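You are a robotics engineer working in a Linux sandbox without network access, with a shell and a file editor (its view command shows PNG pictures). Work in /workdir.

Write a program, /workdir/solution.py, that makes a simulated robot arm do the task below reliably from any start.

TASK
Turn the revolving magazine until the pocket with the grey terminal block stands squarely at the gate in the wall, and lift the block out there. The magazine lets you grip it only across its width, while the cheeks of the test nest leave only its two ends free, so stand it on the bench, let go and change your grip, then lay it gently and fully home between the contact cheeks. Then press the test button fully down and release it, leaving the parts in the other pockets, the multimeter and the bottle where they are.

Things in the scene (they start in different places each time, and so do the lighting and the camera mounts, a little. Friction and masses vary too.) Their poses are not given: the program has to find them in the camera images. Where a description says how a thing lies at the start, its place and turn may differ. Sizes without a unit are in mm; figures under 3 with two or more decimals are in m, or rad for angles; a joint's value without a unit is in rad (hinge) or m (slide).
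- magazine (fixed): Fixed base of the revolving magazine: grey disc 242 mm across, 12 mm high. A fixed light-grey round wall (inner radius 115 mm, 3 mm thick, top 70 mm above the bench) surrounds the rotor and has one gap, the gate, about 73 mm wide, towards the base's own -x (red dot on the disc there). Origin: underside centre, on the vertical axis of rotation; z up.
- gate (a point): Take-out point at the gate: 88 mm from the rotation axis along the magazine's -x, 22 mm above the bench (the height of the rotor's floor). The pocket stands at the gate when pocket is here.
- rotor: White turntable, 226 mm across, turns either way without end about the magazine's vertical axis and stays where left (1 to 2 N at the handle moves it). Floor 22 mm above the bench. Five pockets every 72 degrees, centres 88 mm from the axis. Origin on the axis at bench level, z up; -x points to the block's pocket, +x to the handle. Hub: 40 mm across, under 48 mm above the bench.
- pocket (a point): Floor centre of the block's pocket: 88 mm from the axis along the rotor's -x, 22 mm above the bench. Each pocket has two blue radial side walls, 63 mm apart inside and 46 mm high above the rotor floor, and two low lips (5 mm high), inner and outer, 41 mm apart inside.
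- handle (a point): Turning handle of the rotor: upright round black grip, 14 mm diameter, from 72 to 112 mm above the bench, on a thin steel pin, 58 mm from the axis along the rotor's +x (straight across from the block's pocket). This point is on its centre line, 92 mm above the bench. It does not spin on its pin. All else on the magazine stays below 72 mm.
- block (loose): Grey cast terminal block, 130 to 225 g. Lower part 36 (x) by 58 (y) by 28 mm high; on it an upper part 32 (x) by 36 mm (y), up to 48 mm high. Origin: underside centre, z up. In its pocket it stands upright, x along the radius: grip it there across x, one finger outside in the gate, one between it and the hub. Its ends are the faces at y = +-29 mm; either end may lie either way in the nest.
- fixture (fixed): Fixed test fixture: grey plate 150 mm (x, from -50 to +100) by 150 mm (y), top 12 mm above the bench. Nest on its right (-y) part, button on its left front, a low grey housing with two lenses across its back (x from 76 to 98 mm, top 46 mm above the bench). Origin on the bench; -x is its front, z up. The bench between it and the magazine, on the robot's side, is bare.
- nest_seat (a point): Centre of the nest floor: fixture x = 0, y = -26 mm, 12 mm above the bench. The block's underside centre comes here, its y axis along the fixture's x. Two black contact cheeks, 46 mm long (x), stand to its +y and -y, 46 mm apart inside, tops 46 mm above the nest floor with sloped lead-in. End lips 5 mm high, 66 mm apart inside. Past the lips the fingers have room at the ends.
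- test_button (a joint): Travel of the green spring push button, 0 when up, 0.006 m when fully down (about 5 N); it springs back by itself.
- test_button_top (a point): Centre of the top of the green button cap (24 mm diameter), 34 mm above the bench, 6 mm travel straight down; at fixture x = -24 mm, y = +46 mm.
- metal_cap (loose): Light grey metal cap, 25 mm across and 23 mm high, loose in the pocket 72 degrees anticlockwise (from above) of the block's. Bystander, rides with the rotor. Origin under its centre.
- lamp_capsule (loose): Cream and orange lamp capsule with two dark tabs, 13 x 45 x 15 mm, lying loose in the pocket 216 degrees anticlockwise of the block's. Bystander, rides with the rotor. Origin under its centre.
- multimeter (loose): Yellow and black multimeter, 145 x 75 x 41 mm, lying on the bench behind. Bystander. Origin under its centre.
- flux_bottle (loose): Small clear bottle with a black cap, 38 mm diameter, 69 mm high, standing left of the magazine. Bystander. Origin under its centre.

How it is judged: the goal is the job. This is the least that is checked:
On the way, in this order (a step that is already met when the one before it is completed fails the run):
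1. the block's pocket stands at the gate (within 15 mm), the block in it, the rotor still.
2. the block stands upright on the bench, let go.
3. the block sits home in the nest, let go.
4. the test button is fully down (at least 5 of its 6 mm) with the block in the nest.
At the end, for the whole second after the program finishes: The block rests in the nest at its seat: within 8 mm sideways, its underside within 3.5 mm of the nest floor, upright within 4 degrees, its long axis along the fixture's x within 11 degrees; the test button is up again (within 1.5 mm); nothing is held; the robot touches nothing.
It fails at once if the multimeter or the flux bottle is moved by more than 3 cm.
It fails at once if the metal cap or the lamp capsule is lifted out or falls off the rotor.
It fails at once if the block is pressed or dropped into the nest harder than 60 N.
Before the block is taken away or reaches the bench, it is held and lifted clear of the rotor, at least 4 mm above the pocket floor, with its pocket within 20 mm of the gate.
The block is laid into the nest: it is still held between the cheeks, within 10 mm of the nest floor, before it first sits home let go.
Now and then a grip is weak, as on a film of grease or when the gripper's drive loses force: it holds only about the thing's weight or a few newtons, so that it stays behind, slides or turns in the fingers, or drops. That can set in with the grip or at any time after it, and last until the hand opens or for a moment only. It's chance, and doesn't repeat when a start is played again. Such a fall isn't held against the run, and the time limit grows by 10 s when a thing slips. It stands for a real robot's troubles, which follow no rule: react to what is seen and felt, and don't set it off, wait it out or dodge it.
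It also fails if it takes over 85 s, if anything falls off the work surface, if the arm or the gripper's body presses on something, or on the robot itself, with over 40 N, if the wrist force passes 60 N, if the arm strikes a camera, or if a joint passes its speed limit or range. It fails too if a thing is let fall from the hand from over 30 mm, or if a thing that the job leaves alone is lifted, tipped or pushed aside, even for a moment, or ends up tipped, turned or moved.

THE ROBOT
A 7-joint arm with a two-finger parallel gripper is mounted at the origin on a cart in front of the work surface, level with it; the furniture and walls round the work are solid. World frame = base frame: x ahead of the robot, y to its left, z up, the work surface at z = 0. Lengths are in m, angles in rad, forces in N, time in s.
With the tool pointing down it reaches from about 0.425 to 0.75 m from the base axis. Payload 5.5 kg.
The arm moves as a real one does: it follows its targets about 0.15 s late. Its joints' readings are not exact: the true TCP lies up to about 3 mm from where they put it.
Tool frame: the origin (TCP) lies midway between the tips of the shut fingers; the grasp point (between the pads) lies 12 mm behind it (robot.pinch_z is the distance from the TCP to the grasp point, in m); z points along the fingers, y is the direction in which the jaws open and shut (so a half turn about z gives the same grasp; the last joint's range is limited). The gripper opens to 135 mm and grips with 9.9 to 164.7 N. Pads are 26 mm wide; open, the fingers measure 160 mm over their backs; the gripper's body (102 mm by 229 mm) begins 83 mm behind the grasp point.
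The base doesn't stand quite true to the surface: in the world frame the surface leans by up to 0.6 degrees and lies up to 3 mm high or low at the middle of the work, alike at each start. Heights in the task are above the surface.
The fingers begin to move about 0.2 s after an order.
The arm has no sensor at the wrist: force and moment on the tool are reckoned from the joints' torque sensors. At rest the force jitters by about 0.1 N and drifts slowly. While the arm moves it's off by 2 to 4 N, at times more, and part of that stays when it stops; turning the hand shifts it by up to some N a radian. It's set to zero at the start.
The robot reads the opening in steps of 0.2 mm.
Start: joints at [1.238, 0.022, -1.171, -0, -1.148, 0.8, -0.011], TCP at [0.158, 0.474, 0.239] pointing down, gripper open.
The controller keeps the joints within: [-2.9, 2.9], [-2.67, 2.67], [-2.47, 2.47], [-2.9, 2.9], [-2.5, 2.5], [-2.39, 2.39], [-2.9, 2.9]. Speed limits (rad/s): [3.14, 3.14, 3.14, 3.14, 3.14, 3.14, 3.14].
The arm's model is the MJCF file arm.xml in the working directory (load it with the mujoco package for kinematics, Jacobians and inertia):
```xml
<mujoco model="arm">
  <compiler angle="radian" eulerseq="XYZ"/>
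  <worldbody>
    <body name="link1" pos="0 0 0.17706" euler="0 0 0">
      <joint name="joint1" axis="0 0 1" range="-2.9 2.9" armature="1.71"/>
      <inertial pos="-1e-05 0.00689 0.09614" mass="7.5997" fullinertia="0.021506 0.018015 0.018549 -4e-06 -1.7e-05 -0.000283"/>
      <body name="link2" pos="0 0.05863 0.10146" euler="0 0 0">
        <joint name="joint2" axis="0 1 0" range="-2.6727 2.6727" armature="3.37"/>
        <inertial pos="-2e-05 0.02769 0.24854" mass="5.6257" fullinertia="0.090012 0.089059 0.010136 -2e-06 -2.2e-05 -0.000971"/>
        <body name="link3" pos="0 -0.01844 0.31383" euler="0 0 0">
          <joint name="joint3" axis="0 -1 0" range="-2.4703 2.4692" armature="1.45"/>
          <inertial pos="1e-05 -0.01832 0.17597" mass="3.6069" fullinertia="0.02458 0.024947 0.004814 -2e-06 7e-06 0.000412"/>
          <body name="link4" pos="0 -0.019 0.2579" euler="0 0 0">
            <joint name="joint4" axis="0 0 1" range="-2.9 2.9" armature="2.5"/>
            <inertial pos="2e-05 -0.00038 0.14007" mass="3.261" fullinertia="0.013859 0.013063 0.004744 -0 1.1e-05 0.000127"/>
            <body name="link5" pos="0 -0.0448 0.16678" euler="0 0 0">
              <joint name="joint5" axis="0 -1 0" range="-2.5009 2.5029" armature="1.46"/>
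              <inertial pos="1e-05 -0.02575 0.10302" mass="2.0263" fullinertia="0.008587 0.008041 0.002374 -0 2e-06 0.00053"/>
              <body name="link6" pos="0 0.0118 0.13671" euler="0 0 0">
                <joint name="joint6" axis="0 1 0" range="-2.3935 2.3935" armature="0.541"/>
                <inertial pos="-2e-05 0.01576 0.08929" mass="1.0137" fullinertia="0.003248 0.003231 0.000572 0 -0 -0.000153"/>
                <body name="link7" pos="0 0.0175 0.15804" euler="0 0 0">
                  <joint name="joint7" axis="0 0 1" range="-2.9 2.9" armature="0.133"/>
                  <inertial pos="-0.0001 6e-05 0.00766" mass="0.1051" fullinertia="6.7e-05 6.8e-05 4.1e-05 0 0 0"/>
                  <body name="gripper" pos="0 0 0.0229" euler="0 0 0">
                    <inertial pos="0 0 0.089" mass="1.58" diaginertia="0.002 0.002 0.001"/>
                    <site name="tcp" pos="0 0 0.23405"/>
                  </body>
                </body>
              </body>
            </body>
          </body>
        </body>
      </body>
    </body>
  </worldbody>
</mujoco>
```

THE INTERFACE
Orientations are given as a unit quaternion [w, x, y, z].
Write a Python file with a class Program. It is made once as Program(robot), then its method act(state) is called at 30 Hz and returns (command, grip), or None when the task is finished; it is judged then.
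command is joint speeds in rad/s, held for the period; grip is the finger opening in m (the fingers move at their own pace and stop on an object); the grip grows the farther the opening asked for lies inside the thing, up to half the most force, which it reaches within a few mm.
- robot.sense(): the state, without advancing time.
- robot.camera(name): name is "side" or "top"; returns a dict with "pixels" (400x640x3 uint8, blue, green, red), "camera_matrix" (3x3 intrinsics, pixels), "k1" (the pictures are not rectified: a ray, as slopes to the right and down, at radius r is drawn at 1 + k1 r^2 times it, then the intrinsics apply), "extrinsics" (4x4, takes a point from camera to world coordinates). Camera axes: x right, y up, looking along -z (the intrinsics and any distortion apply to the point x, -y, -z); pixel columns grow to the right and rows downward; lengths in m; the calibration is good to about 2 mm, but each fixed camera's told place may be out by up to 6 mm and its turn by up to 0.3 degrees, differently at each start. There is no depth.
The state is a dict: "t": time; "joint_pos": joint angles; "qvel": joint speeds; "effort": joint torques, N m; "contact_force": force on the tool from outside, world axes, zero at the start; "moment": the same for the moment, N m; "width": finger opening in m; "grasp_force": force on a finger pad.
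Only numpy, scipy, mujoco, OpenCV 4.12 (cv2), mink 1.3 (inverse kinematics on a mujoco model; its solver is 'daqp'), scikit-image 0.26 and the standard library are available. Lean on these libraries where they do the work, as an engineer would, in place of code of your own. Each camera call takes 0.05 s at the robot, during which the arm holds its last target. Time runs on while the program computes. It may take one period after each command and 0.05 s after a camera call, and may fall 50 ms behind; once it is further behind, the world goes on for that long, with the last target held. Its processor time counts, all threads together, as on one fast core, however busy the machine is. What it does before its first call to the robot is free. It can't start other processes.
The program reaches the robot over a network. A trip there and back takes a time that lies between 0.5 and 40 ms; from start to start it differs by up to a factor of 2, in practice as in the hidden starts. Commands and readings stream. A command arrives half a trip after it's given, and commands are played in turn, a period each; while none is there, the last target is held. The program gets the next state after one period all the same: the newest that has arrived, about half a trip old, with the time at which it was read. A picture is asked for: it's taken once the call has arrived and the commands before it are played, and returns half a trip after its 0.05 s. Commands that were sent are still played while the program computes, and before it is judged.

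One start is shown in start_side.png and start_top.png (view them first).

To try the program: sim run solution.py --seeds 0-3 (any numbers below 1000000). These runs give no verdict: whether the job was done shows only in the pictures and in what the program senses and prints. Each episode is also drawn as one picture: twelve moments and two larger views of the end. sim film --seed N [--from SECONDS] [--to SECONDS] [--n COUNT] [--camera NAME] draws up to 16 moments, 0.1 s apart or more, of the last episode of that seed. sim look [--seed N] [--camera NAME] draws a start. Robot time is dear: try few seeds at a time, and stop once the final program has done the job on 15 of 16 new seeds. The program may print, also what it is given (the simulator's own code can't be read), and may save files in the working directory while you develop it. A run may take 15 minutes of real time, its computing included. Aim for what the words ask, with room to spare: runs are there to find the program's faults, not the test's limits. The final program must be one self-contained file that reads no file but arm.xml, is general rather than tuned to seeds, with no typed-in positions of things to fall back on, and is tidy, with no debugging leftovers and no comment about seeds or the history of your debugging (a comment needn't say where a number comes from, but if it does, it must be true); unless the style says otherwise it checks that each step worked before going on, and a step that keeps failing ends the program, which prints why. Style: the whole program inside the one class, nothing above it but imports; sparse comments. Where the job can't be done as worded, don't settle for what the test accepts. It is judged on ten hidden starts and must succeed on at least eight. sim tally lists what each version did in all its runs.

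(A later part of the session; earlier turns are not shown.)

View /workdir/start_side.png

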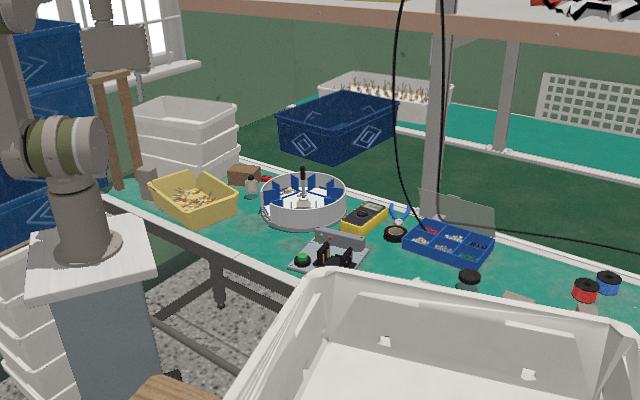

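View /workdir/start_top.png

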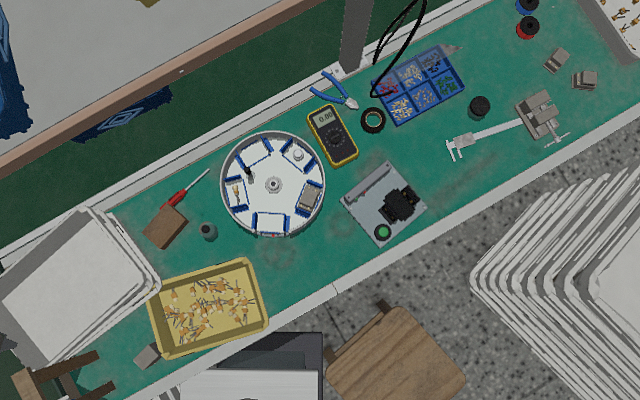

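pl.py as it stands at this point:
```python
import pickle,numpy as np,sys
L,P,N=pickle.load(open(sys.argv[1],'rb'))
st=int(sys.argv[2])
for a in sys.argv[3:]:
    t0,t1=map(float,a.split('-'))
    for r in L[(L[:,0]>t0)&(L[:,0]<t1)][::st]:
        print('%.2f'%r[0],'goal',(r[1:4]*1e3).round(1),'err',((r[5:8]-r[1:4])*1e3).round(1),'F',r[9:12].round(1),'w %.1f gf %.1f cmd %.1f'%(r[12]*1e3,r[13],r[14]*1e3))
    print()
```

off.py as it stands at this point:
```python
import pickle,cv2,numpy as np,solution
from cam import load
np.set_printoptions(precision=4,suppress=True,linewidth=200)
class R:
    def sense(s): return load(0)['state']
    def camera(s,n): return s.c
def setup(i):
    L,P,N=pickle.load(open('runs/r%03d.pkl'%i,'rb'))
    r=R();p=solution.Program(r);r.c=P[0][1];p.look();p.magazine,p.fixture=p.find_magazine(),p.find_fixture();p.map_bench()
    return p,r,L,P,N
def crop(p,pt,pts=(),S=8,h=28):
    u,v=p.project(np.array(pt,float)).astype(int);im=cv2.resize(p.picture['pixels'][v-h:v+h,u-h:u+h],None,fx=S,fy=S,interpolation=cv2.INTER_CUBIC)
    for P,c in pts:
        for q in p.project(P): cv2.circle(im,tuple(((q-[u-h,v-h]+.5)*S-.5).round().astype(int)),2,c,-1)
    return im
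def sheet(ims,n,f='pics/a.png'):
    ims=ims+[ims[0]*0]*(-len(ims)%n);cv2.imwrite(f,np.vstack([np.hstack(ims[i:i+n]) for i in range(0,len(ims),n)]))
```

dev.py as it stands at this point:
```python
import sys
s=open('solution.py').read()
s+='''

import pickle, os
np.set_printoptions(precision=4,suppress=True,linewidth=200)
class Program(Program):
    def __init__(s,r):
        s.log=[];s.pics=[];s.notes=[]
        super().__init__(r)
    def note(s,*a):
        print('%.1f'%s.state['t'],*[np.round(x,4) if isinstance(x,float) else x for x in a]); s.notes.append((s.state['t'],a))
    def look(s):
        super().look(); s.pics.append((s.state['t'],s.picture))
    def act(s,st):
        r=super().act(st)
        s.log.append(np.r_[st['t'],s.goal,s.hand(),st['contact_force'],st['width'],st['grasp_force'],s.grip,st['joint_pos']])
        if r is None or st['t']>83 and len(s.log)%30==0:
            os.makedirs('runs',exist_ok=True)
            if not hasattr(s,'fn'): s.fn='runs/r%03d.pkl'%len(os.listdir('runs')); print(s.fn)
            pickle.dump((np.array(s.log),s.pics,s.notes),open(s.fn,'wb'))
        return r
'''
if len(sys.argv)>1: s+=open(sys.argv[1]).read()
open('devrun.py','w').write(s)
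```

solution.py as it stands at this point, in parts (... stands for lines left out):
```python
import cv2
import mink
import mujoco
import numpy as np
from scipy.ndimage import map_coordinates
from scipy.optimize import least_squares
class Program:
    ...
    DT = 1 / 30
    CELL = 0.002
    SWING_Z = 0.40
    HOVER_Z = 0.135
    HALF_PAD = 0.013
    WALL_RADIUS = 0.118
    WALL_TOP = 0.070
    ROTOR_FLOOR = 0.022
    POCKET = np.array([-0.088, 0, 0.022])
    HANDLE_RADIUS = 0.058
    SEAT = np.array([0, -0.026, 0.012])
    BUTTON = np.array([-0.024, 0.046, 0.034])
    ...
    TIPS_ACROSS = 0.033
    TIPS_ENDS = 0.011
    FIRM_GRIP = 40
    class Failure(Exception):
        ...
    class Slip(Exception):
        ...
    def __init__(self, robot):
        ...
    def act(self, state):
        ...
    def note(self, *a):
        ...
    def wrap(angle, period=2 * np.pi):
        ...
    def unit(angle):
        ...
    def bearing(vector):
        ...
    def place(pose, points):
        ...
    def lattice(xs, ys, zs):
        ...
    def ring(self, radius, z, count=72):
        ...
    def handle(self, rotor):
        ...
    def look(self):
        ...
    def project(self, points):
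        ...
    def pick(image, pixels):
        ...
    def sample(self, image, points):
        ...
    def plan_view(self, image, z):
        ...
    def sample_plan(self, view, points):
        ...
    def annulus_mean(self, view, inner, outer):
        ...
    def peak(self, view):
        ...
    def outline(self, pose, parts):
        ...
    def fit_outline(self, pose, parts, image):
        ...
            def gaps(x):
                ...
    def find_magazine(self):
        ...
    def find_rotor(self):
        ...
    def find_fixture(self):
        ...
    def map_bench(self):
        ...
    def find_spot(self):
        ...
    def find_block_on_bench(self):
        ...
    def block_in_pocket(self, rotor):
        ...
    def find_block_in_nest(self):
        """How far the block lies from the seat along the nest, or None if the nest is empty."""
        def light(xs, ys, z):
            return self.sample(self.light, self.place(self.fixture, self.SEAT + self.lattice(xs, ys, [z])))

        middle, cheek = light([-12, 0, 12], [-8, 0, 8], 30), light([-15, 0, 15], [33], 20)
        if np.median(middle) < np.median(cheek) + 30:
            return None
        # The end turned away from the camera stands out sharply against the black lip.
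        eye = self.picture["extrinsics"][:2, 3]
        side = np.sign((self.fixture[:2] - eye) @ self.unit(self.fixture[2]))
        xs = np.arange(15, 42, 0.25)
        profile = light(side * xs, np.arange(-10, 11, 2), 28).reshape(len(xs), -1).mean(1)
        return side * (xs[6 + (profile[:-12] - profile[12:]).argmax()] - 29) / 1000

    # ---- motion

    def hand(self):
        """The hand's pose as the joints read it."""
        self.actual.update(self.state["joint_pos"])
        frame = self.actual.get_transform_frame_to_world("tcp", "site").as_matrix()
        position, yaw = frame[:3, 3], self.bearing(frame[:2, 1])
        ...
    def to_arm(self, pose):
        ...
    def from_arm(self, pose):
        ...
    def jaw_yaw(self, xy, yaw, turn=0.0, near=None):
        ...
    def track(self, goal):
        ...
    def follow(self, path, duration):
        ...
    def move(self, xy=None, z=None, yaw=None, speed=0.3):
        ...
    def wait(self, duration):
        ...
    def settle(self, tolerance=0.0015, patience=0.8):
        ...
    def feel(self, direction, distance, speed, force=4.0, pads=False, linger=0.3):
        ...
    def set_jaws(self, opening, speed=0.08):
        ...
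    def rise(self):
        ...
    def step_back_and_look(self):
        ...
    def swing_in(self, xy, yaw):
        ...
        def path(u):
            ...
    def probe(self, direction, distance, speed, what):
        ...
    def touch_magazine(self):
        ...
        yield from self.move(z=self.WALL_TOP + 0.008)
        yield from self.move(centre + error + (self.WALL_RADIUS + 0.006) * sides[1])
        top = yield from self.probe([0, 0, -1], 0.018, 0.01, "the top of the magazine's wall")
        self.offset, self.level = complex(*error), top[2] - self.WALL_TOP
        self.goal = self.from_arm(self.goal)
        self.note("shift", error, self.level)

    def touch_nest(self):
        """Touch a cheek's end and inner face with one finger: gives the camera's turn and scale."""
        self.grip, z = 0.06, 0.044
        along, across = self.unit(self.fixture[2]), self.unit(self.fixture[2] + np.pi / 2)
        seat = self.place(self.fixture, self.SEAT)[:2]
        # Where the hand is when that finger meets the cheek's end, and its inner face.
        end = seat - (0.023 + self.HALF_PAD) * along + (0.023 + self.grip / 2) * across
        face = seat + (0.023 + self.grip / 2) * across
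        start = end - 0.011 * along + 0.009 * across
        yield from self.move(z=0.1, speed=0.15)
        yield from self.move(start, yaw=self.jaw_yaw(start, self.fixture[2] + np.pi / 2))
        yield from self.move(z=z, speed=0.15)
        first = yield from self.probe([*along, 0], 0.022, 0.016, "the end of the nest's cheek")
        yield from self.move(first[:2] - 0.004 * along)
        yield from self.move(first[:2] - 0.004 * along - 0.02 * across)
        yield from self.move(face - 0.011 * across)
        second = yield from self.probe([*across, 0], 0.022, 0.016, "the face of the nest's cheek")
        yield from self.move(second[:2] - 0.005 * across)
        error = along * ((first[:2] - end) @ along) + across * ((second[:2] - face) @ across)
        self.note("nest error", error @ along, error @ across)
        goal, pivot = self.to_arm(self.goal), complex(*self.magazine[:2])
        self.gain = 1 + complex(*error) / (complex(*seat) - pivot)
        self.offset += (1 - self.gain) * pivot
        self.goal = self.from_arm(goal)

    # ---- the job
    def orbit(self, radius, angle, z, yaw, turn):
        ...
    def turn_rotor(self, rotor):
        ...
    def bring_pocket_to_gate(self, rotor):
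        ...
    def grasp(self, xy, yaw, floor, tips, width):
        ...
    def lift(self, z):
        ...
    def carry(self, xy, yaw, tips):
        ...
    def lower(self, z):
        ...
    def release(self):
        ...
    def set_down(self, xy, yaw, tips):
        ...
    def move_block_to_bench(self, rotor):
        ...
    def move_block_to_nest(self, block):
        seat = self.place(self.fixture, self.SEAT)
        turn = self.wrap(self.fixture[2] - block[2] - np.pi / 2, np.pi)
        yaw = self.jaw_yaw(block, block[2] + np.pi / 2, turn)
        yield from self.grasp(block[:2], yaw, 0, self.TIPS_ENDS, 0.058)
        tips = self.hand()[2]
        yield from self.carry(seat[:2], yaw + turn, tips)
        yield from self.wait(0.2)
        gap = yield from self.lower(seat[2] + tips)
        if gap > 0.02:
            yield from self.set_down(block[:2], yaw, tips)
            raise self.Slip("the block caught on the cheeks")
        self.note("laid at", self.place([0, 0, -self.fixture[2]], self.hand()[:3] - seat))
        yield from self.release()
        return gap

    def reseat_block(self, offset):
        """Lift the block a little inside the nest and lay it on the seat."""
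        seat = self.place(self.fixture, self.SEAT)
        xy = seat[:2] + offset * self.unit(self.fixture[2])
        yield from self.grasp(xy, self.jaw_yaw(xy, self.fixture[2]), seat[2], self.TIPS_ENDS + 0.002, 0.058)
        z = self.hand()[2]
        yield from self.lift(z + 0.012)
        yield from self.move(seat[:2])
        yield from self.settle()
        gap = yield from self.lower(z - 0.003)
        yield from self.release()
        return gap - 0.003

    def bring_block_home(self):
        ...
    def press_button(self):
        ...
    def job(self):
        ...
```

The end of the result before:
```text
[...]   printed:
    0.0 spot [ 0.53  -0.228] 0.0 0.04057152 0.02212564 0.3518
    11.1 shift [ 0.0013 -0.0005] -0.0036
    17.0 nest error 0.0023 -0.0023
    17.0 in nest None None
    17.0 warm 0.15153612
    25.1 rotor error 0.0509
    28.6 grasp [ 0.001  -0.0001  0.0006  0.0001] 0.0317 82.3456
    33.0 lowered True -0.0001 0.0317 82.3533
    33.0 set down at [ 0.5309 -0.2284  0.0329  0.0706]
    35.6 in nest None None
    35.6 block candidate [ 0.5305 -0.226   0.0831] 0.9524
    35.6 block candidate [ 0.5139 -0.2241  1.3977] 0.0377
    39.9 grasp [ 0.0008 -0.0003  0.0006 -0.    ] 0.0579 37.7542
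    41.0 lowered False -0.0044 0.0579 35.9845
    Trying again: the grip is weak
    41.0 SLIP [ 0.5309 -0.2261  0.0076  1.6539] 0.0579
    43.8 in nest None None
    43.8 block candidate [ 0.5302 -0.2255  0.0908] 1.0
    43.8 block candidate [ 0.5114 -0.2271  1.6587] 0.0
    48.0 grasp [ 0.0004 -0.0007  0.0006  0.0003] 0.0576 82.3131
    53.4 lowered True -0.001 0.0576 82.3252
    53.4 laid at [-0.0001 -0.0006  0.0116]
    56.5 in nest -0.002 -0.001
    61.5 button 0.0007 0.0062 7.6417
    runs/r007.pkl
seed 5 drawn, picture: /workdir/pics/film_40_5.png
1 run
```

```bash
cd /workdir; python pl.py runs/r007.pkl 2 39.5-41.2; python - <<'E'
from off import *
for i in range(8):
    p,r,L,P,N=setup(i);xs=np.arange(15,46,.25);out=[]
    for c,z in ((P[-1][1],28),(P[0][1],3)):
        r.c=c;p.look()
        for sd in (1,-1):
            pr=p.sample(p.light,p.place(p.fixture,p.SEAT+p.lattice(sd*xs,np.arange(-10,11,2),[z]))).reshape(len(xs),-1).mean(1)
            f=pr[:-12]-pr[12:];out.append(xs[(f.argmax() if z>5 else f.argmin())+6])
    print(i,out,'block',(out[0]-out[1])/2,'lips',(out[2]-out[3])/2)
E
```

```text
39.53 goal [ 530.5 -226.    12. ] err [ 0.8 -0.3  0.6] F [ 4.4 -2.4  0.1] w 64.3 gf 0.0 cmd 52.0
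39.60 goal [ 530.5 -226.    12. ] err [ 0.8 -0.3  0.6] F [ 4.3 -2.4  0.1] w 61.0 gf 0.0 cmd 52.0
39.67 goal [ 530.5 -226.    12. ] err [ 0.8 -0.3  0.6] F [ 4.4 -1.9  0.4] w 57.9 gf 39.8 cmd 52.0
39.73 goal [ 530.5 -226.    12. ] err [ 0.8 -0.3  0.6] F [ 4.3 -2.1  0.4] w 57.6 gf 82.2 cmd 52.0
39.80 goal [ 530.5 -226.    12. ] err [ 0.8 -0.3  0.6] F [ 4.3 -2.1  0.4] w 57.6 gf 82.2 cmd 52.0
39.87 goal [ 530.5 -226.    12. ] err [ 0.8 -0.3  0.6] F [ 5.  -2.2  1.1] w 57.7 gf 43.9 cmd 52.0
39.93 goal [ 530.5 -226.    12. ] err [ 0.8 -0.3  0.6] F [ 4.9 -2.5  1.1] w 57.9 gf 36.4 cmd 52.0
40.00 goal [ 530.5 -226.    12.2] err [ 0.6 -0.2  0.4] F [ 5.3 -3.   2.1] w 57.9 gf 36.0 cmd 52.0
40.07 goal [ 530.5 -226.    12.4] err [ 0.4 -0.2  0.2] F [ 5.1 -2.9  2.5] w 57.9 gf 36.0 cmd 52.0
40.13 goal [ 530.5 -226.    12.6] err [ 0.4 -0.2  0. ] F [ 5.1 -3.   2.6] w 57.9 gf 36.0 cmd 52.0
40.20 goal [ 530.5 -226.    12.6] err [ 0.4 -0.2 -0. ] F [ 5.1 -3.   2.6] w 57.9 gf 36.0 cmd 52.0
40.27 goal [ 530.5 -226.    11.9] err [ 0.4 -0.2  0.7] F [ 5.1 -3.1  2.5] w 57.9 gf 36.0 cmd 52.0
40.33 goal [ 530.5 -226.    11.1] err [ 0.4 -0.2  1.4] F [ 5.1 -3.   2.6] w 57.9 gf 36.0 cmd 52.0
40.40 goal [ 530.5 -226.    10.4] err [ 0.4 -0.2  2.2] F [ 5.1 -3.1  2.7] w 57.9 gf 36.0 cmd 52.0
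40.47 goal [ 530.5 -226.     9.7] err [ 0.4 -0.2  2.9] F [ 5.1 -3.   2.7] w 57.9 gf 36.0 cmd 52.0
40.53 goal [ 530.5 -226.     8.9] err [ 0.5 -0.2  3.3] F [ 4.5 -0.9  4.5] w 57.9 gf 36.0 cmd 52.0
40.60 goal [ 530.5 -226.     8.2] err [ 0.5 -0.2  2.9] F [ 4.9 -2.   3.5] w 57.9 gf 36.0 cmd 52.0
40.67 goal [ 530.5 -226.     7.5] err [ 0.4 -0.2  2.7] F [ 4.9 -2.1  4.1] w 57.9 gf 36.0 cmd 52.0
40.73 goal [ 530.5 -226.     7. ] err [ 0.4 -0.2  2.4] F [ 4.6 -2.3  4.4] w 57.9 gf 36.0 cmd 52.0
40.80 goal [ 530.5 -226.     7. ] err [ 0.4 -0.1  1.6] F [ 4.7 -2.9  4.5] w 57.9 gf 36.0 cmd 52.0
40.87 goal [ 530.5 -226.     7. ] err [ 0.4 -0.1  1. ] F [ 4.4 -2.8  4.8] w 57.9 gf 36.0 cmd 52.0
40.93 goal [ 530.5 -226.     7. ] err [ 0.4 -0.1  0.7] F [ 4.  -2.9  4.9] w 57.9 gf 36.0 cmd 52.0
41.00 goal [ 530.5 -226.     7. ] err [ 0.4 -0.1  0.6] F [ 4.1 -3.   5. ] w 57.9 gf 36.0 cmd 52.0
41.07 goal [ 530.5 -226.     7. ] err [ 0.4 -0.1  0.6] F [ 4.1 -2.9  5. ] w 57.9 gf 36.0 cmd 63.2
41.13 goal [ 530.5 -226.     7. ] err [ 0.4 -0.1  0.6] F [ 4.2 -2.9  5.2] w 57.9 gf 36.0 cmd 68.5

0 [np.float64(27.25), np.float64(30.5), np.float64(36.5), np.float64(36.5)] block -1.625 lips 0.0
1 [np.float64(26.75), np.float64(31.25), np.float64(37.0), np.float64(36.5)] block -2.25 lips 0.25
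2 [np.float64(27.25), np.float64(30.25), np.float64(36.75), np.float64(35.75)] block -1.5 lips 0.5
3 [np.float64(26.5), np.float64(30.5), np.float64(37.75), np.float64(36.25)] block -2.0 lips 0.75
4 [np.float64(27.75), np.float64(29.25), np.float64(37.0), np.float64(36.5)] block -0.75 lips 0.25
5 [np.float64(25.0), np.float64(32.0), np.float64(37.0), np.float64(36.25)] block -3.5 lips 0.375
6 [np.float64(27.5), np.float64(29.75), np.float64(37.25), np.float64(36.75)] block -1.125 lips 0.25
7 [np.float64(27.0), np.float64(30.5), np.float64(37.0), np.float64(36.25)] block -1.75 lips 0.375
```

```bash
cd /workdir; python - <<'E'
s=open('solution.py').read()
a=s.index("    def touch_nest");b=s.index('        self.note("nest error"')
s=s[:a]+'''    def touch_nest(self):
        """Touch a cheek's ends and its inner face: gives the camera's turn and scale."""
        self.grip, z = 0.068, 0.046
        along, across = self.unit(self.fixture[2]), self.unit(self.fixture[2] + np.pi / 2)
        seat = self.place(self.fixture, self.SEAT)[:2]
        self.nest_yaw = self.jaw_yaw(seat, self.fixture[2], near=self.bearing(seat) + np.pi / 2)
        yield from self.move(z=0.1, speed=0.15)
        yield from self.move(seat + 0.026 * across, yaw=self.nest_yaw)
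        yield from self.move(z=z, speed=0.12)
        first = yield from self.probe([*along, 0], 0.02, 0.018, "the end of the nest's cheek")
        yield from self.move(self.goal[:2] - 0.016 * along)
        second = yield from self.probe([*-along, 0], 0.012, 0.018, "the end of the nest's cheek")
        self.note("cheek length", self.state["width"] - (first - second)[:2] @ along)
        error = along * (((first + second)[:2] / 2 - seat) @ along)
        yield from self.move(seat + error + 0.026 * across)
        yield from self.move(seat + error)
        yield from self.set_jaws(0.015, speed=0.2)
        face = yield from self.probe([*across, 0], 0.02, 0.018, "the face of the nest's cheek")
        yield from self.move(face[:2] - 0.005 * across)
        error += across * ((face[:2] - seat) @ across - (0.023 - self.HALF_PAD))
'''+s[b:]
s=s.replace('''        turn = self.wrap(self.fixture[2] - block[2] - np.pi / 2, np.pi)
        yaw = self.jaw_yaw(block, block[2] + np.pi / 2, turn)
''','''        yaw = self.jaw_yaw(block, block[2] + np.pi / 2, near=self.nest_yaw)
''').replace("yield from self.carry(seat[:2], yaw + turn, tips)","yield from self.carry(seat[:2], self.nest_yaw, tips)")
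s=s.replace("self.grasp(xy, self.jaw_yaw(xy, self.fixture[2]),","self.grasp(xy, self.nest_yaw,")
a=s.index("        # The end turned away");b=s.index("    # ---- motion")
s=s[:a]+'''        xs, ends = np.arange(15, 42, 0.25), []
        for side in (1, -1):
            profile = light(side * xs, np.arange(-10, 11, 2), 28).reshape(len(xs), -1).mean(1)
            ends.append(side * xs[6 + (profile[:-12] - profile[12:]).argmax()])
        return np.mean(ends) / 1000

'''+s[b:]
open('solution.py','w').write(s)
E
python dev.py; sim run devrun.py --seeds 13 ; sim run devrun.py --seeds 18-20
```

```text
seed 13: ran (59.9 s, 0.06 s of it while the program computed)
  peaks (forces smoothed over 0.04 s; joint_speed as a share of its limit): {'wrist_N': 13.59, 'joint_speed': 0.76}
  printed:
    0.0 spot [0.57  0.032] 70.0 0.039683286 0.021197176 0.6633
    11.0 shift [-0.0037 -0.0032] -0.0043
    14.8 cheek length 0.0458
    17.2 nest error 0.0015 -0.0008
    17.2 in nest None None
    17.2 warm 0.05053707
    24.8 rotor error -0.0839
    28.7 grasp [ 0.0007 -0.      0.0005  0.0001] 0.0317 82.2792
    33.3 lowered True 0.0021 0.0317 82.2949
    33.3 set down at [0.5705 0.0323 0.0351 1.276 ]
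    36.1 in nest None None
    36.1 block candidate [0.566  0.0328 1.2854] 0.9643
    36.1 block candidate [0.5716 0.0202 2.8357] 0.4375
    40.6 grasp [ 0.0008 -0.0004  0.0006  0.0001] 0.0576 82.348
    49.6 lowered True -0.0024 0.0576 82.3578
    49.6 laid at [-0.0001 -0.0008  0.0102]
    52.6 in nest -0.0009 -0.0024
    57.5 button 0.0013 0.0061 6.2174
    runs/r008.pkl
seed 13 drawn, picture: /workdir/pics/film_41_13.png
1 run
seed 18: ran (60.5 s, 0.06 s of it while the program computed)
  peaks (forces smoothed over 0.04 s; joint_speed as a share of its limit): {'wrist_N': 15.12, 'joint_speed': 0.76}
  printed:
    0.0 spot [0.554 0.016] 50.0 0.040289 0.022248639 0.6746
    10.8 shift [-0.0011 -0.0065] -0.0043
    14.8 cheek length 0.0458
    17.1 nest error 0.0012 -0.0022
    17.1 in nest None None
    17.1 warm 0.07140459
    25.9 rotor error -0.772
    29.2 grasp [ 0.0005 -0.0006  0.0005  0.0001] 0.0317 82.3047
    33.9 lowered True 0.0022 0.0317 82.3245
    33.9 set down at [0.5546 0.0157 0.0352 1.1941]
    36.6 in nest None None
    36.6 block candidate [0.5507 0.0165 1.1983] 0.9455
    36.6 block candidate [ 0.5441 -0.0001  2.7779] 0.0
    41.1 grasp [ 0.0009 -0.0003  0.0006  0.0001] 0.0576 82.3488
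    50.0 lowered True -0.0024 0.0576 82.36
    50.0 laid at [-0.     -0.0009  0.0102]
    53.1 in nest -0.0015 -0.0024
    58.1 button 0.0013 0.0062 7.4703
    runs/r010.pkl
seed 19: ran (60.14 s, 0.1 s of it while the program computed)
  peaks (forces smoothed over 0.04 s; joint_speed as a share of its limit): {'wrist_N': 18.15, 'joint_speed': 0.76}
  printed:
    0.0 spot [ 0.53  -0.216] 0.0 0.04095751 0.020451909 0.3817
    10.2 shift [-0.0026 -0.0082] -0.0036
    16.0 cheek length 0.0459
    18.4 nest error 0.0001 -0.0013
    18.4 in nest None None
    18.4 warm 0.09726974
    28.9 rotor error -0.1492
    32.5 grasp [ 0.001  -0.      0.0006  0.0001] 0.0317 82.3516
    37.1 lowered True -0.0001 0.0317 82.3589
    37.1 set down at [ 0.5306 -0.2162  0.0329 -0.0586]
    39.8 in nest None None
    39.8 block candidate [ 0.5112 -0.215   1.5453] 0.0
    39.8 block candidate [ 0.5301 -0.2143  3.0849] 0.9808
    44.1 grasp [ 0.0006 -0.0001  0.0006  0.    ] 0.0576 82.3483
    49.5 lowered True -0.0011 0.0576 82.3618
    49.5 laid at [-0.     -0.0007  0.0115]
    52.6 in nest -0.0015 -0.0011
    57.7 button 0.0005 0.0061 8.649
    runs/r009.pkl
seed 20: ran (65.5 s, 0.14 s of it while the program computed)
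  peaks (forces smoothed over 0.04 s; joint_speed as a share of its limit): {'wrist_N': 32.7, 'joint_speed': 0.72}
  printed:
    0.0 spot [ 0.466 -0.24 ] 0.0 0.041200653 0.021675818 0.3215
    11.5 shift [0.0018 0.0045] -0.0037
    15.7 cheek length 0.0458
    18.2 nest error 0.0013 0.0005
    18.2 in nest None None
    18.2 warm 0.07386841
    25.8 rotor error -0.2799
    29.1 grasp [ 0.001  -0.0001  0.0006  0.0001] 0.0317 82.3314
    33.5 lowered True 0.0 0.0317 82.349
    33.5 set down at [ 0.4662 -0.2408  0.033   0.2188]
    35.9 in nest None None
    35.9 block candidate [ 0.4647 -0.2397  0.2156] 0.9808
    35.9 block candidate [ 0.4784 -0.246   1.8163] 0.381
    40.0 grasp [ 0.0005  0.      0.0006 -0.    ] 0.0576 82.3501
    45.5 lowered True -0.0007 0.0576 82.3579
    45.5 laid at [-0.0006 -0.0008  0.0118]
    48.5 in nest -0.0065 -0.0007
    53.0 grasp [ 0.0026 -0.0008  0.0008  0.0003] 0.0576 82.2202
    55.2 lowered True 0.0029 0.0576 82.1886
    58.2 in nest -0.0012 -0.0001
    63.1 button 0.0007 0.0061 7.4274
    runs/r011.pkl
seed 18 drawn, picture: /workdir/pics/film_44_18.png
seed 19 drawn, picture: /workdir/pics/film_44_19.png
seed 20 drawn, picture: /workdir/pics/film_44_20.png
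3 run
```

```bash
cd /workdir; python - <<'E'
from off import *
ims=[]
for i,k in ((8,-1),(9,-1),(10,-1),(11,-2),(11,-1),(11,0)):
    p,r,L,P,N=setup(i);r.c=P[k][1];p.look();seat=np.r_[p.place(p.fixture,p.SEAT)[:2],p.fixture[2]+np.pi/2]
    ims.append(crop(p,[*seat[:2],.04],[(p.place(seat,p.lattice([-18,18],[-29,29],[40])),(0,0,255)),(p.place(seat,p.lattice([-16,16],[-18,18],[60])),(0,255,0)),(p.place(seat,p.lattice([-23,23],[-23,23],[58])),(255,255,0))]))
    xs=np.arange(-42,42,2)
    print(p.sample(p.light,p.place(p.fixture,p.SEAT+p.lattice(xs,np.arange(-10,11,2),[28]))).reshape(len(xs),-1).mean(1).round().astype(int))
sheet(ims,3)
E
```

View /workdir/pics/a.png

View /workdir/pics/film_44_18.png

```text
[132 134 121  81  48  38  58  98 117 121 118 113 118 128 131 129 127 128 128 128 128 128 126 126 126 127 127 128 128 122 102 117 136 127  99  69  42  41  51  88 123 129]
[124 126 111  71  32  20  61 112 121 125 131 124 115 123 129 130 128 126 125 123 123 123 124 124 124 123 121 120 122 120 101  99 122 122  91  52  29  34  47  92 119 122]
[119 121 106  61  25  22  52 106 112 120 132 126 112 115 129 132 129 127 127 127 127 125 124 124 123 124 124 124 123 123 113 108 127 125  89  47  24  25  44  91 116 117]
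[109 110  96  67  50  50  85 114 124 122 115 112 116 119 118 117 115 114 112 110 110 111 111 111 110 108 106 106 107 102  85  75  75  74  66  50  39  36  39  54  66  68]
[110 110  97  67  48  49  81 112 121 121 117 111 115 119 119 118 116 114 112 111 110 111 111 111 109 108 106 105 106 103  88  77  76  76  68  53  40  39  40  54  66  69]
[108 107  93  66  50  49  50  51  52  52  52  52  51  50  50  50  51  49  48  46  46  46  45  45  44  45  43  43  41  40  41  41  41  40  39  41  37  36  40  53  64  67]
```

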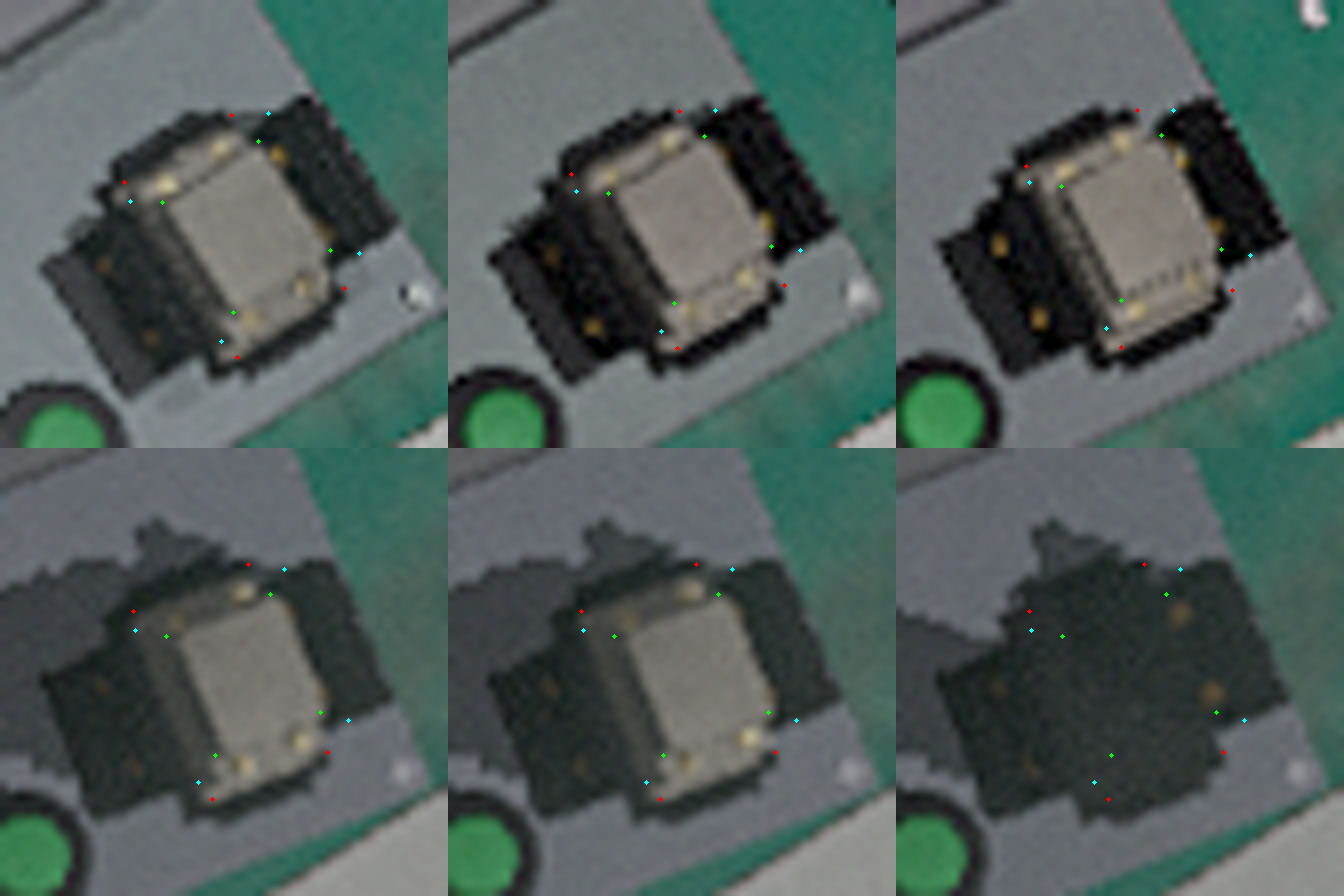

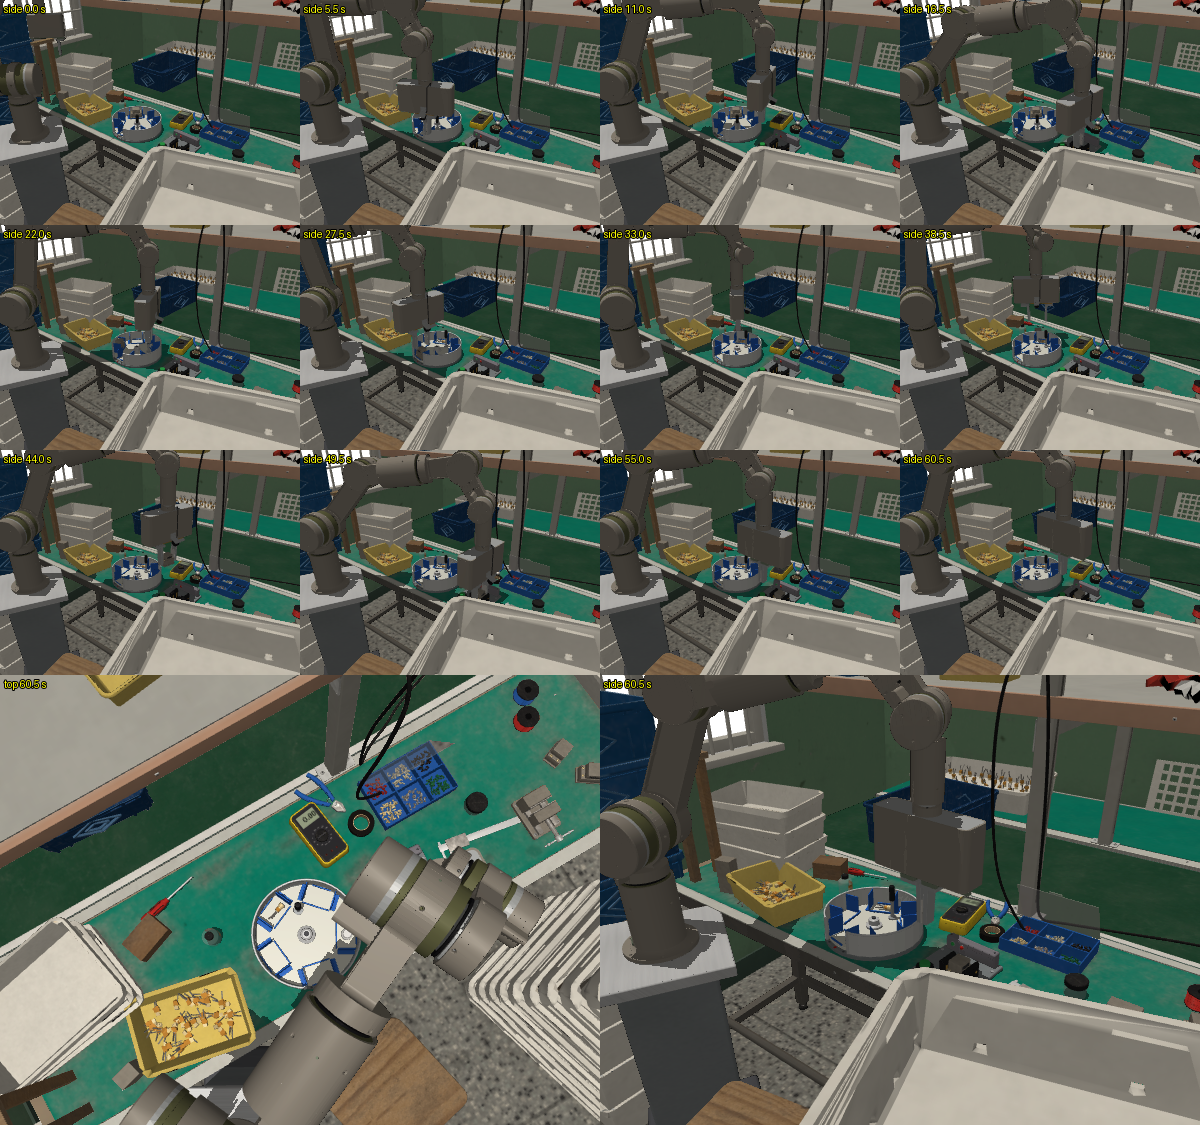

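```bash
cd /workdir; python - <<'E'
s=open('solution.py').read()
s=s.replace("xs, ends = np.arange(15, 42, 0.25), []","xs, ends = np.arange(20.5, 40, 0.25), []")
s=s.replace("(profile[:-12] - profile[12:]).argmax()","(profile[:-12] / (profile[12:] + 30)).argmax()")
a=s.index("        first = yield from self.probe([*along");b=s.index("        yield from self.move(seat + error + 0.026")
s=s[:a]+'''        end = yield from self.probe([*along, 0], 0.02, 0.018, "the end of the nest's cheek")
        error = along * ((end[:2] - seat) @ along - (self.state["width"] / 2 - 0.023))
'''+s[b:]
s=s.replace("Touch a cheek's ends and","Touch a cheek's end and")
open('solution.py','w').write(s)
E
python - <<'E'
from off import *
for i in range(12):
    p,r,L,P,N=setup(i);o=[]
    for t,c in P:
        r.c=c;p.look();o.append(p.find_block_in_nest())
    print(i,o)
E
python dev.py; sim run devrun.py --seeds 100-111 | grep -v -e candidate -e 'in nest None' -e ' spot ' -e drawn -e printed
```

```text
0 [None, None, None, np.float64(-0.001875)]
1 [None, None, None, np.float64(-0.002125)]
2 [None, None, None, np.float64(-0.001375)]
3 [None, None, None, None, np.float64(-0.00175)]
4 [None, None, None, np.float64(-0.00075)]
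5 [None, None, None, np.float64(-0.00325)]
6 [None, None, None, np.float64(-0.001)]
7 [None, None, None, None, np.float64(-0.00175)]
8 [None, None, None, np.float64(-0.000625)]
9 [None, None, None, np.float64(-0.001375)]
10 [None, None, None, np.float64(-0.00125)]
11 [None, None, None, np.float64(-0.0015), np.float64(-0.0015)]
seed 100: ran (57.5 s, 0.12 s of it while the program computed)
  peaks (forces smoothed over 0.04 s; joint_speed as a share of its limit): {'wrist_N': 18.35, 'joint_speed': 0.75}
    11.7 shift [0.0029 0.0077] -0.0037
    19.0 nest error 0.0015 -0.0006
    19.0 warm 0.09253943
    27.0 rotor error -0.2883
    30.6 grasp [ 0.0007 -0.      0.0006  0.0001] 0.0317 82.3054
    35.0 lowered True -0.0001 0.0317 82.3154
    35.0 set down at [ 0.4866 -0.2281  0.0329 -0.0648]
    41.8 grasp [ 0.0006 -0.0001  0.0006 -0.    ] 0.0576 82.3406
    47.1 lowered True -0.0009 0.0576 82.3575
    47.1 laid at [-0.0005 -0.001   0.0116]
    50.1 in nest -0.0006 -0.0009
    55.1 button 0.0007 0.0061 7.4579
    runs/r015.pkl
seed 101: ran (54.86 s, 0.12 s of it while the program computed)
  peaks (forces smoothed over 0.04 s; joint_speed as a share of its limit): {'wrist_N': 17.99, 'joint_speed': 0.68}
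    11.2 shift [-0.0004 -0.0006] -0.0036
    16.8 nest error 0.0003 -0.001
    16.8 warm 0.09182231
    24.6 rotor error -0.3814
    27.9 grasp [ 0.0005 -0.0008  0.0006  0.0001] 0.0315 82.2963
    32.1 lowered True 0.0002 0.0315 82.3084
    32.1 set down at [ 0.4625 -0.2401  0.0332  0.9948]
    39.2 grasp [ 0.0009 -0.0003  0.0006 -0.    ] 0.0576 82.3443
    44.5 lowered True -0.0008 0.0576 82.3505
    44.5 laid at [ 0.     -0.0003  0.0118]
    47.5 in nest -0.0008 -0.0008
    52.5 button 0.0005 0.0061 7.6306
    runs/r012.pkl
seed 102: ran (57.4 s, 0.12 s of it while the program computed)
  peaks (forces smoothed over 0.04 s; joint_speed as a share of its limit): {'wrist_N': 16.96, 'joint_speed': 0.76}
    10.7 shift [-0.0058 -0.0052] -0.0038
    16.2 nest error 0.0015 -0.0
    16.2 warm 0.045717273
    26.2 rotor error 0.0043
    29.7 grasp [ 0.0009 -0.0002  0.0006  0.0001] 0.0317 82.3529
    34.1 lowered True 0.0 0.0317 82.369
    34.1 set down at [ 0.4504 -0.2123  0.033   0.4313]
    41.7 grasp [ 0.0008 -0.0005  0.0006 -0.    ] 0.0576 82.3494
    47.1 lowered True -0.0006 0.0576 82.3506
    47.1 laid at [ 0.0002 -0.0003  0.012 ]
    50.1 in nest 0.0012 -0.0006
    55.0 button 0.001 0.0062 8.3641
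    runs/r014.pkl
seed 103: ran (54.33 s, 0.12 s of it while the program computed)
  peaks (forces smoothed over 0.04 s; joint_speed as a share of its limit): {'wrist_N': 18.15, 'joint_speed': 0.73}
    10.2 shift [-0.0004 -0.0127] -0.0035
    16.0 nest error 0.0009 -0.0014
    16.0 warm 0.06880487
    23.6 rotor error -0.4818
    26.9 grasp [ 0.0009 -0.0003  0.0006  0.0001] 0.0317 82.119
    31.4 lowered True 0.0 0.0317 82.1325
    31.4 set down at [ 0.5224 -0.2246  0.033   0.3056]
    38.2 grasp [ 0.0006 -0.0002  0.0006 -0.    ] 0.0576 82.3152
    43.6 lowered True -0.0009 0.0576 82.3207
    43.6 laid at [-0.0002 -0.0004  0.0117]
    46.7 in nest 0.0001 -0.0009
    51.9 button 0.0003 0.006 8.3036
    runs/r013.pkl
seed 104: ran (56.5 s, 0.23 s of it while the program computed)
  peaks (forces smoothed over 0.04 s; joint_speed as a share of its limit): {'wrist_N': 22.15, 'joint_speed': 0.66}
    11.0 shift [ 0.0072 -0.002 ] -0.0033
    16.7 nest error 0.0009 -0.0012
    16.7 warm 0.06002669
    26.0 rotor error -0.0603
    29.4 grasp [ 0.0009 -0.0005  0.0006  0.0001] 0.0315 82.3083
    33.8 lowered True 0.0001 0.0315 82.3138
    33.8 set down at [ 0.515  -0.2159  0.0331  0.3362]
    40.5 grasp [ 0.0004 -0.0007  0.0006  0.0001] 0.0576 82.3488
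    46.0 lowered True -0.0009 0.0576 82.3613
    46.0 laid at [-0.     -0.0007  0.0117]
    49.0 in nest -0.0005 -0.0009
    54.1 button 0.0005 0.0062 7.7649
    runs/r016.pkl
seed 105: ran (56.41 s, 0.1 s of it while the program computed)
  peaks (forces smoothed over 0.04 s; joint_speed as a share of its limit): {'wrist_N': 16.59, 'joint_speed': 0.76}
    10.4 shift [-0.0053 -0.0101] -0.0034
    16.1 nest error 0.0019 -0.0025
    16.1 warm 0.0885324
    26.3 rotor error -0.2862
    29.7 grasp [ 0.001  -0.0001  0.0006  0.0001] 0.0317 82.2435
    34.1 lowered True 0.0 0.0317 82.261
    34.1 set down at [ 0.4945 -0.1963  0.033   0.2003]
    40.7 grasp [ 0.0004 -0.0003  0.0006  0.    ] 0.0576 82.3228
    46.1 lowered True -0.001 0.0576 82.339
    46.1 laid at [-0.0002 -0.0006  0.0116]
    49.1 in nest -0.0005 -0.001
    54.0 button 0.0005 0.0062 7.3473
    runs/r017.pkl
seed 106: ran (57.52 s, 0.28 s of it while the program computed)
  peaks (forces smoothed over 0.04 s; joint_speed as a share of its limit): {'wrist_N': 16.97, 'joint_speed': 0.75}
    11.4 shift [0.0022 0.0028] -0.0035
    18.8 nest error 0.0018 -0.0012
    18.8 warm 0.053777773
    27.9 rotor error -0.3021
    31.4 grasp [ 0.0006 -0.0001  0.0006  0.0001] 0.0317 82.2067
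    35.7 lowered True 0.0002 0.0317 82.2245
    35.7 set down at [ 0.4506 -0.1642  0.0332  0.051 ]
    42.2 grasp [ 0.0005 -0.0002  0.0005  0.    ] 0.0576 82.3485
    47.5 lowered True -0.0009 0.0576 82.3616
    47.5 laid at [-0.0001 -0.0006  0.0116]
    50.3 in nest -0.001 -0.0009
    55.1 button 0.0007 0.0061 8.4132
    runs/r018.pkl
seed 107: ran (56.78 s, 0.14 s of it while the program computed)
  peaks (forces smoothed over 0.04 s; joint_speed as a share of its limit): {'wrist_N': 16.36, 'joint_speed': 0.75}
    11.4 shift [-0.0004  0.0039] -0.0037
    18.8 nest error 0.0017 -0.0011
    18.8 warm 0.10169199
    26.5 rotor error -0.352
    30.0 grasp [ 0.0009 -0.0003  0.0006  0.0001] 0.0317 82.3502
    34.5 lowered True -0.0001 0.0317 82.3523
    34.5 set down at [ 0.4668 -0.2247  0.0329  0.0288]
    41.2 grasp [ 0.0011 -0.      0.0006 -0.0001] 0.0576 82.3491
    46.5 lowered True -0.0008 0.0576 82.3605
    46.5 laid at [-0.0005 -0.0008  0.0118]
    49.5 in nest -0.001 -0.0008
    54.4 button 0.0007 0.006 7.824
    runs/r019.pkl
seed 108: ran (56.43 s, 0.15 s of it while the program computed)
  peaks (forces smoothed over 0.04 s; joint_speed as a share of its limit): {'wrist_N': 18.27, 'joint_speed': 0.75}
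    11.3 shift [-0.0003  0.0034] -0.0036
    17.1 nest error 0.0012 -0.0009
    17.1 warm 0.09417809
    25.4 rotor error -0.3353
    28.9 grasp [ 0.0009 -0.0001  0.0006  0.0001] 0.0317 82.3556
    33.4 lowered True -0.0001 0.0317 82.3562
    33.4 set down at [ 0.5106 -0.2525  0.0329  0.111 ]
    40.2 grasp [ 0.0004 -0.0006  0.0006  0.0001] 0.0576 82.3479
    45.6 lowered True -0.001 0.0576 82.3636
    45.6 laid at [-0.0001 -0.0005  0.0116]
    48.8 in nest 0.0011 -0.001
    54.0 button 0.0002 0.0061 8.7251
    runs/r020.pkl
seed 109: ran (59.11 s, 0.13 s of it while the program computed)
  peaks (forces smoothed over 0.04 s; joint_speed as a share of its limit): {'wrist_N': 18.14, 'joint_speed': 0.76}
    11.7 shift [0.0037 0.008 ] -0.0036
    17.4 nest error 0.0012 -0.0004
    17.4 warm 0.08362335
    28.3 rotor error -0.4695
    31.7 grasp [ 0.0011 -0.0001  0.0006  0.0001] 0.0317 82.3447
    36.2 lowered True -0.0 0.0317 82.3573
    36.2 set down at [ 0.5183 -0.2362  0.033   0.1019]
    43.0 grasp [ 0.0006 -0.0003  0.0006  0.    ] 0.0576 82.3448
    48.5 lowered True -0.0009 0.0576 82.3627
    48.5 laid at [-0.0009 -0.0007  0.0117]
    51.6 in nest -0.0005 -0.0009
    56.7 button 0.0005 0.0061 8.4924
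    runs/r021.pkl
seed 110: ran (75.43 s, 0.09 s of it while the program computed)
  peaks (forces smoothed over 0.04 s; joint_speed as a share of its limit): {'wrist_N': 18.91, 'joint_speed': 0.73}
    11.2 shift [0.0105 0.0001] -0.0037
    16.8 nest error 0.0012 -0.0006
    16.8 warm 0.07822988
    25.7 rotor error -0.4552
    29.1 grasp [ 0.0011 -0.      0.0006  0.0001] 0.0317 82.3444
    33.4 lowered True 0.0001 0.0317 82.3579
    33.4 set down at [ 0.4505 -0.2165  0.0331  0.7241]
    40.7 grasp [ 0.0004 -0.0005  0.0005  0.0001] 0.058 8.8335
    41.8 lowered False -0.0044 0.058 6.7782
    Trying again: the grip is weak
    41.8 SLIP [ 0.4487 -0.2166  0.0076 -0.8485] 0.058
    50.2 grasp [ 0.0007  0.0001  0.0005 -0.0001] 0.058 5.6413
    51.3 lowered False -0.0045 0.058 3.9108
    Trying again: the grip is weak
    51.3 SLIP [ 0.449  -0.2159  0.0075 -0.85  ] 0.058
    59.6 grasp [ 0.0006 -0.0001  0.0006 -0.    ] 0.0576 82.3497
    65.2 lowered True -0.0007 0.0576 82.3515
    65.2 laid at [ 0.0003 -0.0003  0.0119]
    68.1 in nest 0.0004 -0.0007
    73.0 button 0.0008 0.0061 8.5483
    runs/r023.pkl
seed 111: ran (56.77 s, 0.12 s of it while the program computed)
  peaks (forces smoothed over 0.04 s; joint_speed as a share of its limit): {'wrist_N': 18.85, 'joint_speed': 0.76}
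    11.5 shift [0.0001 0.0042] -0.0036
    17.1 nest error 0.0025 -0.0011
    17.1 warm 0.0631583
    27.0 rotor error -0.4874
    30.4 grasp [ 0.0012 -0.0002  0.0006  0.0001] 0.0317 82.3046
    34.7 lowered True 0.0001 0.0317 82.3315
    34.7 set down at [ 0.4545 -0.2083  0.0331  0.2918]
    41.1 grasp [ 0.0006 -0.0003  0.0006  0.    ] 0.0576 82.3425
    46.6 lowered True -0.0007 0.0576 82.3526
    46.6 laid at [-0.0001 -0.0006  0.0118]
    49.5 in nest -0.0006 -0.0007
    54.4 button 0.0007 0.0061 7.821
    runs/r022.pkl
12 run
```

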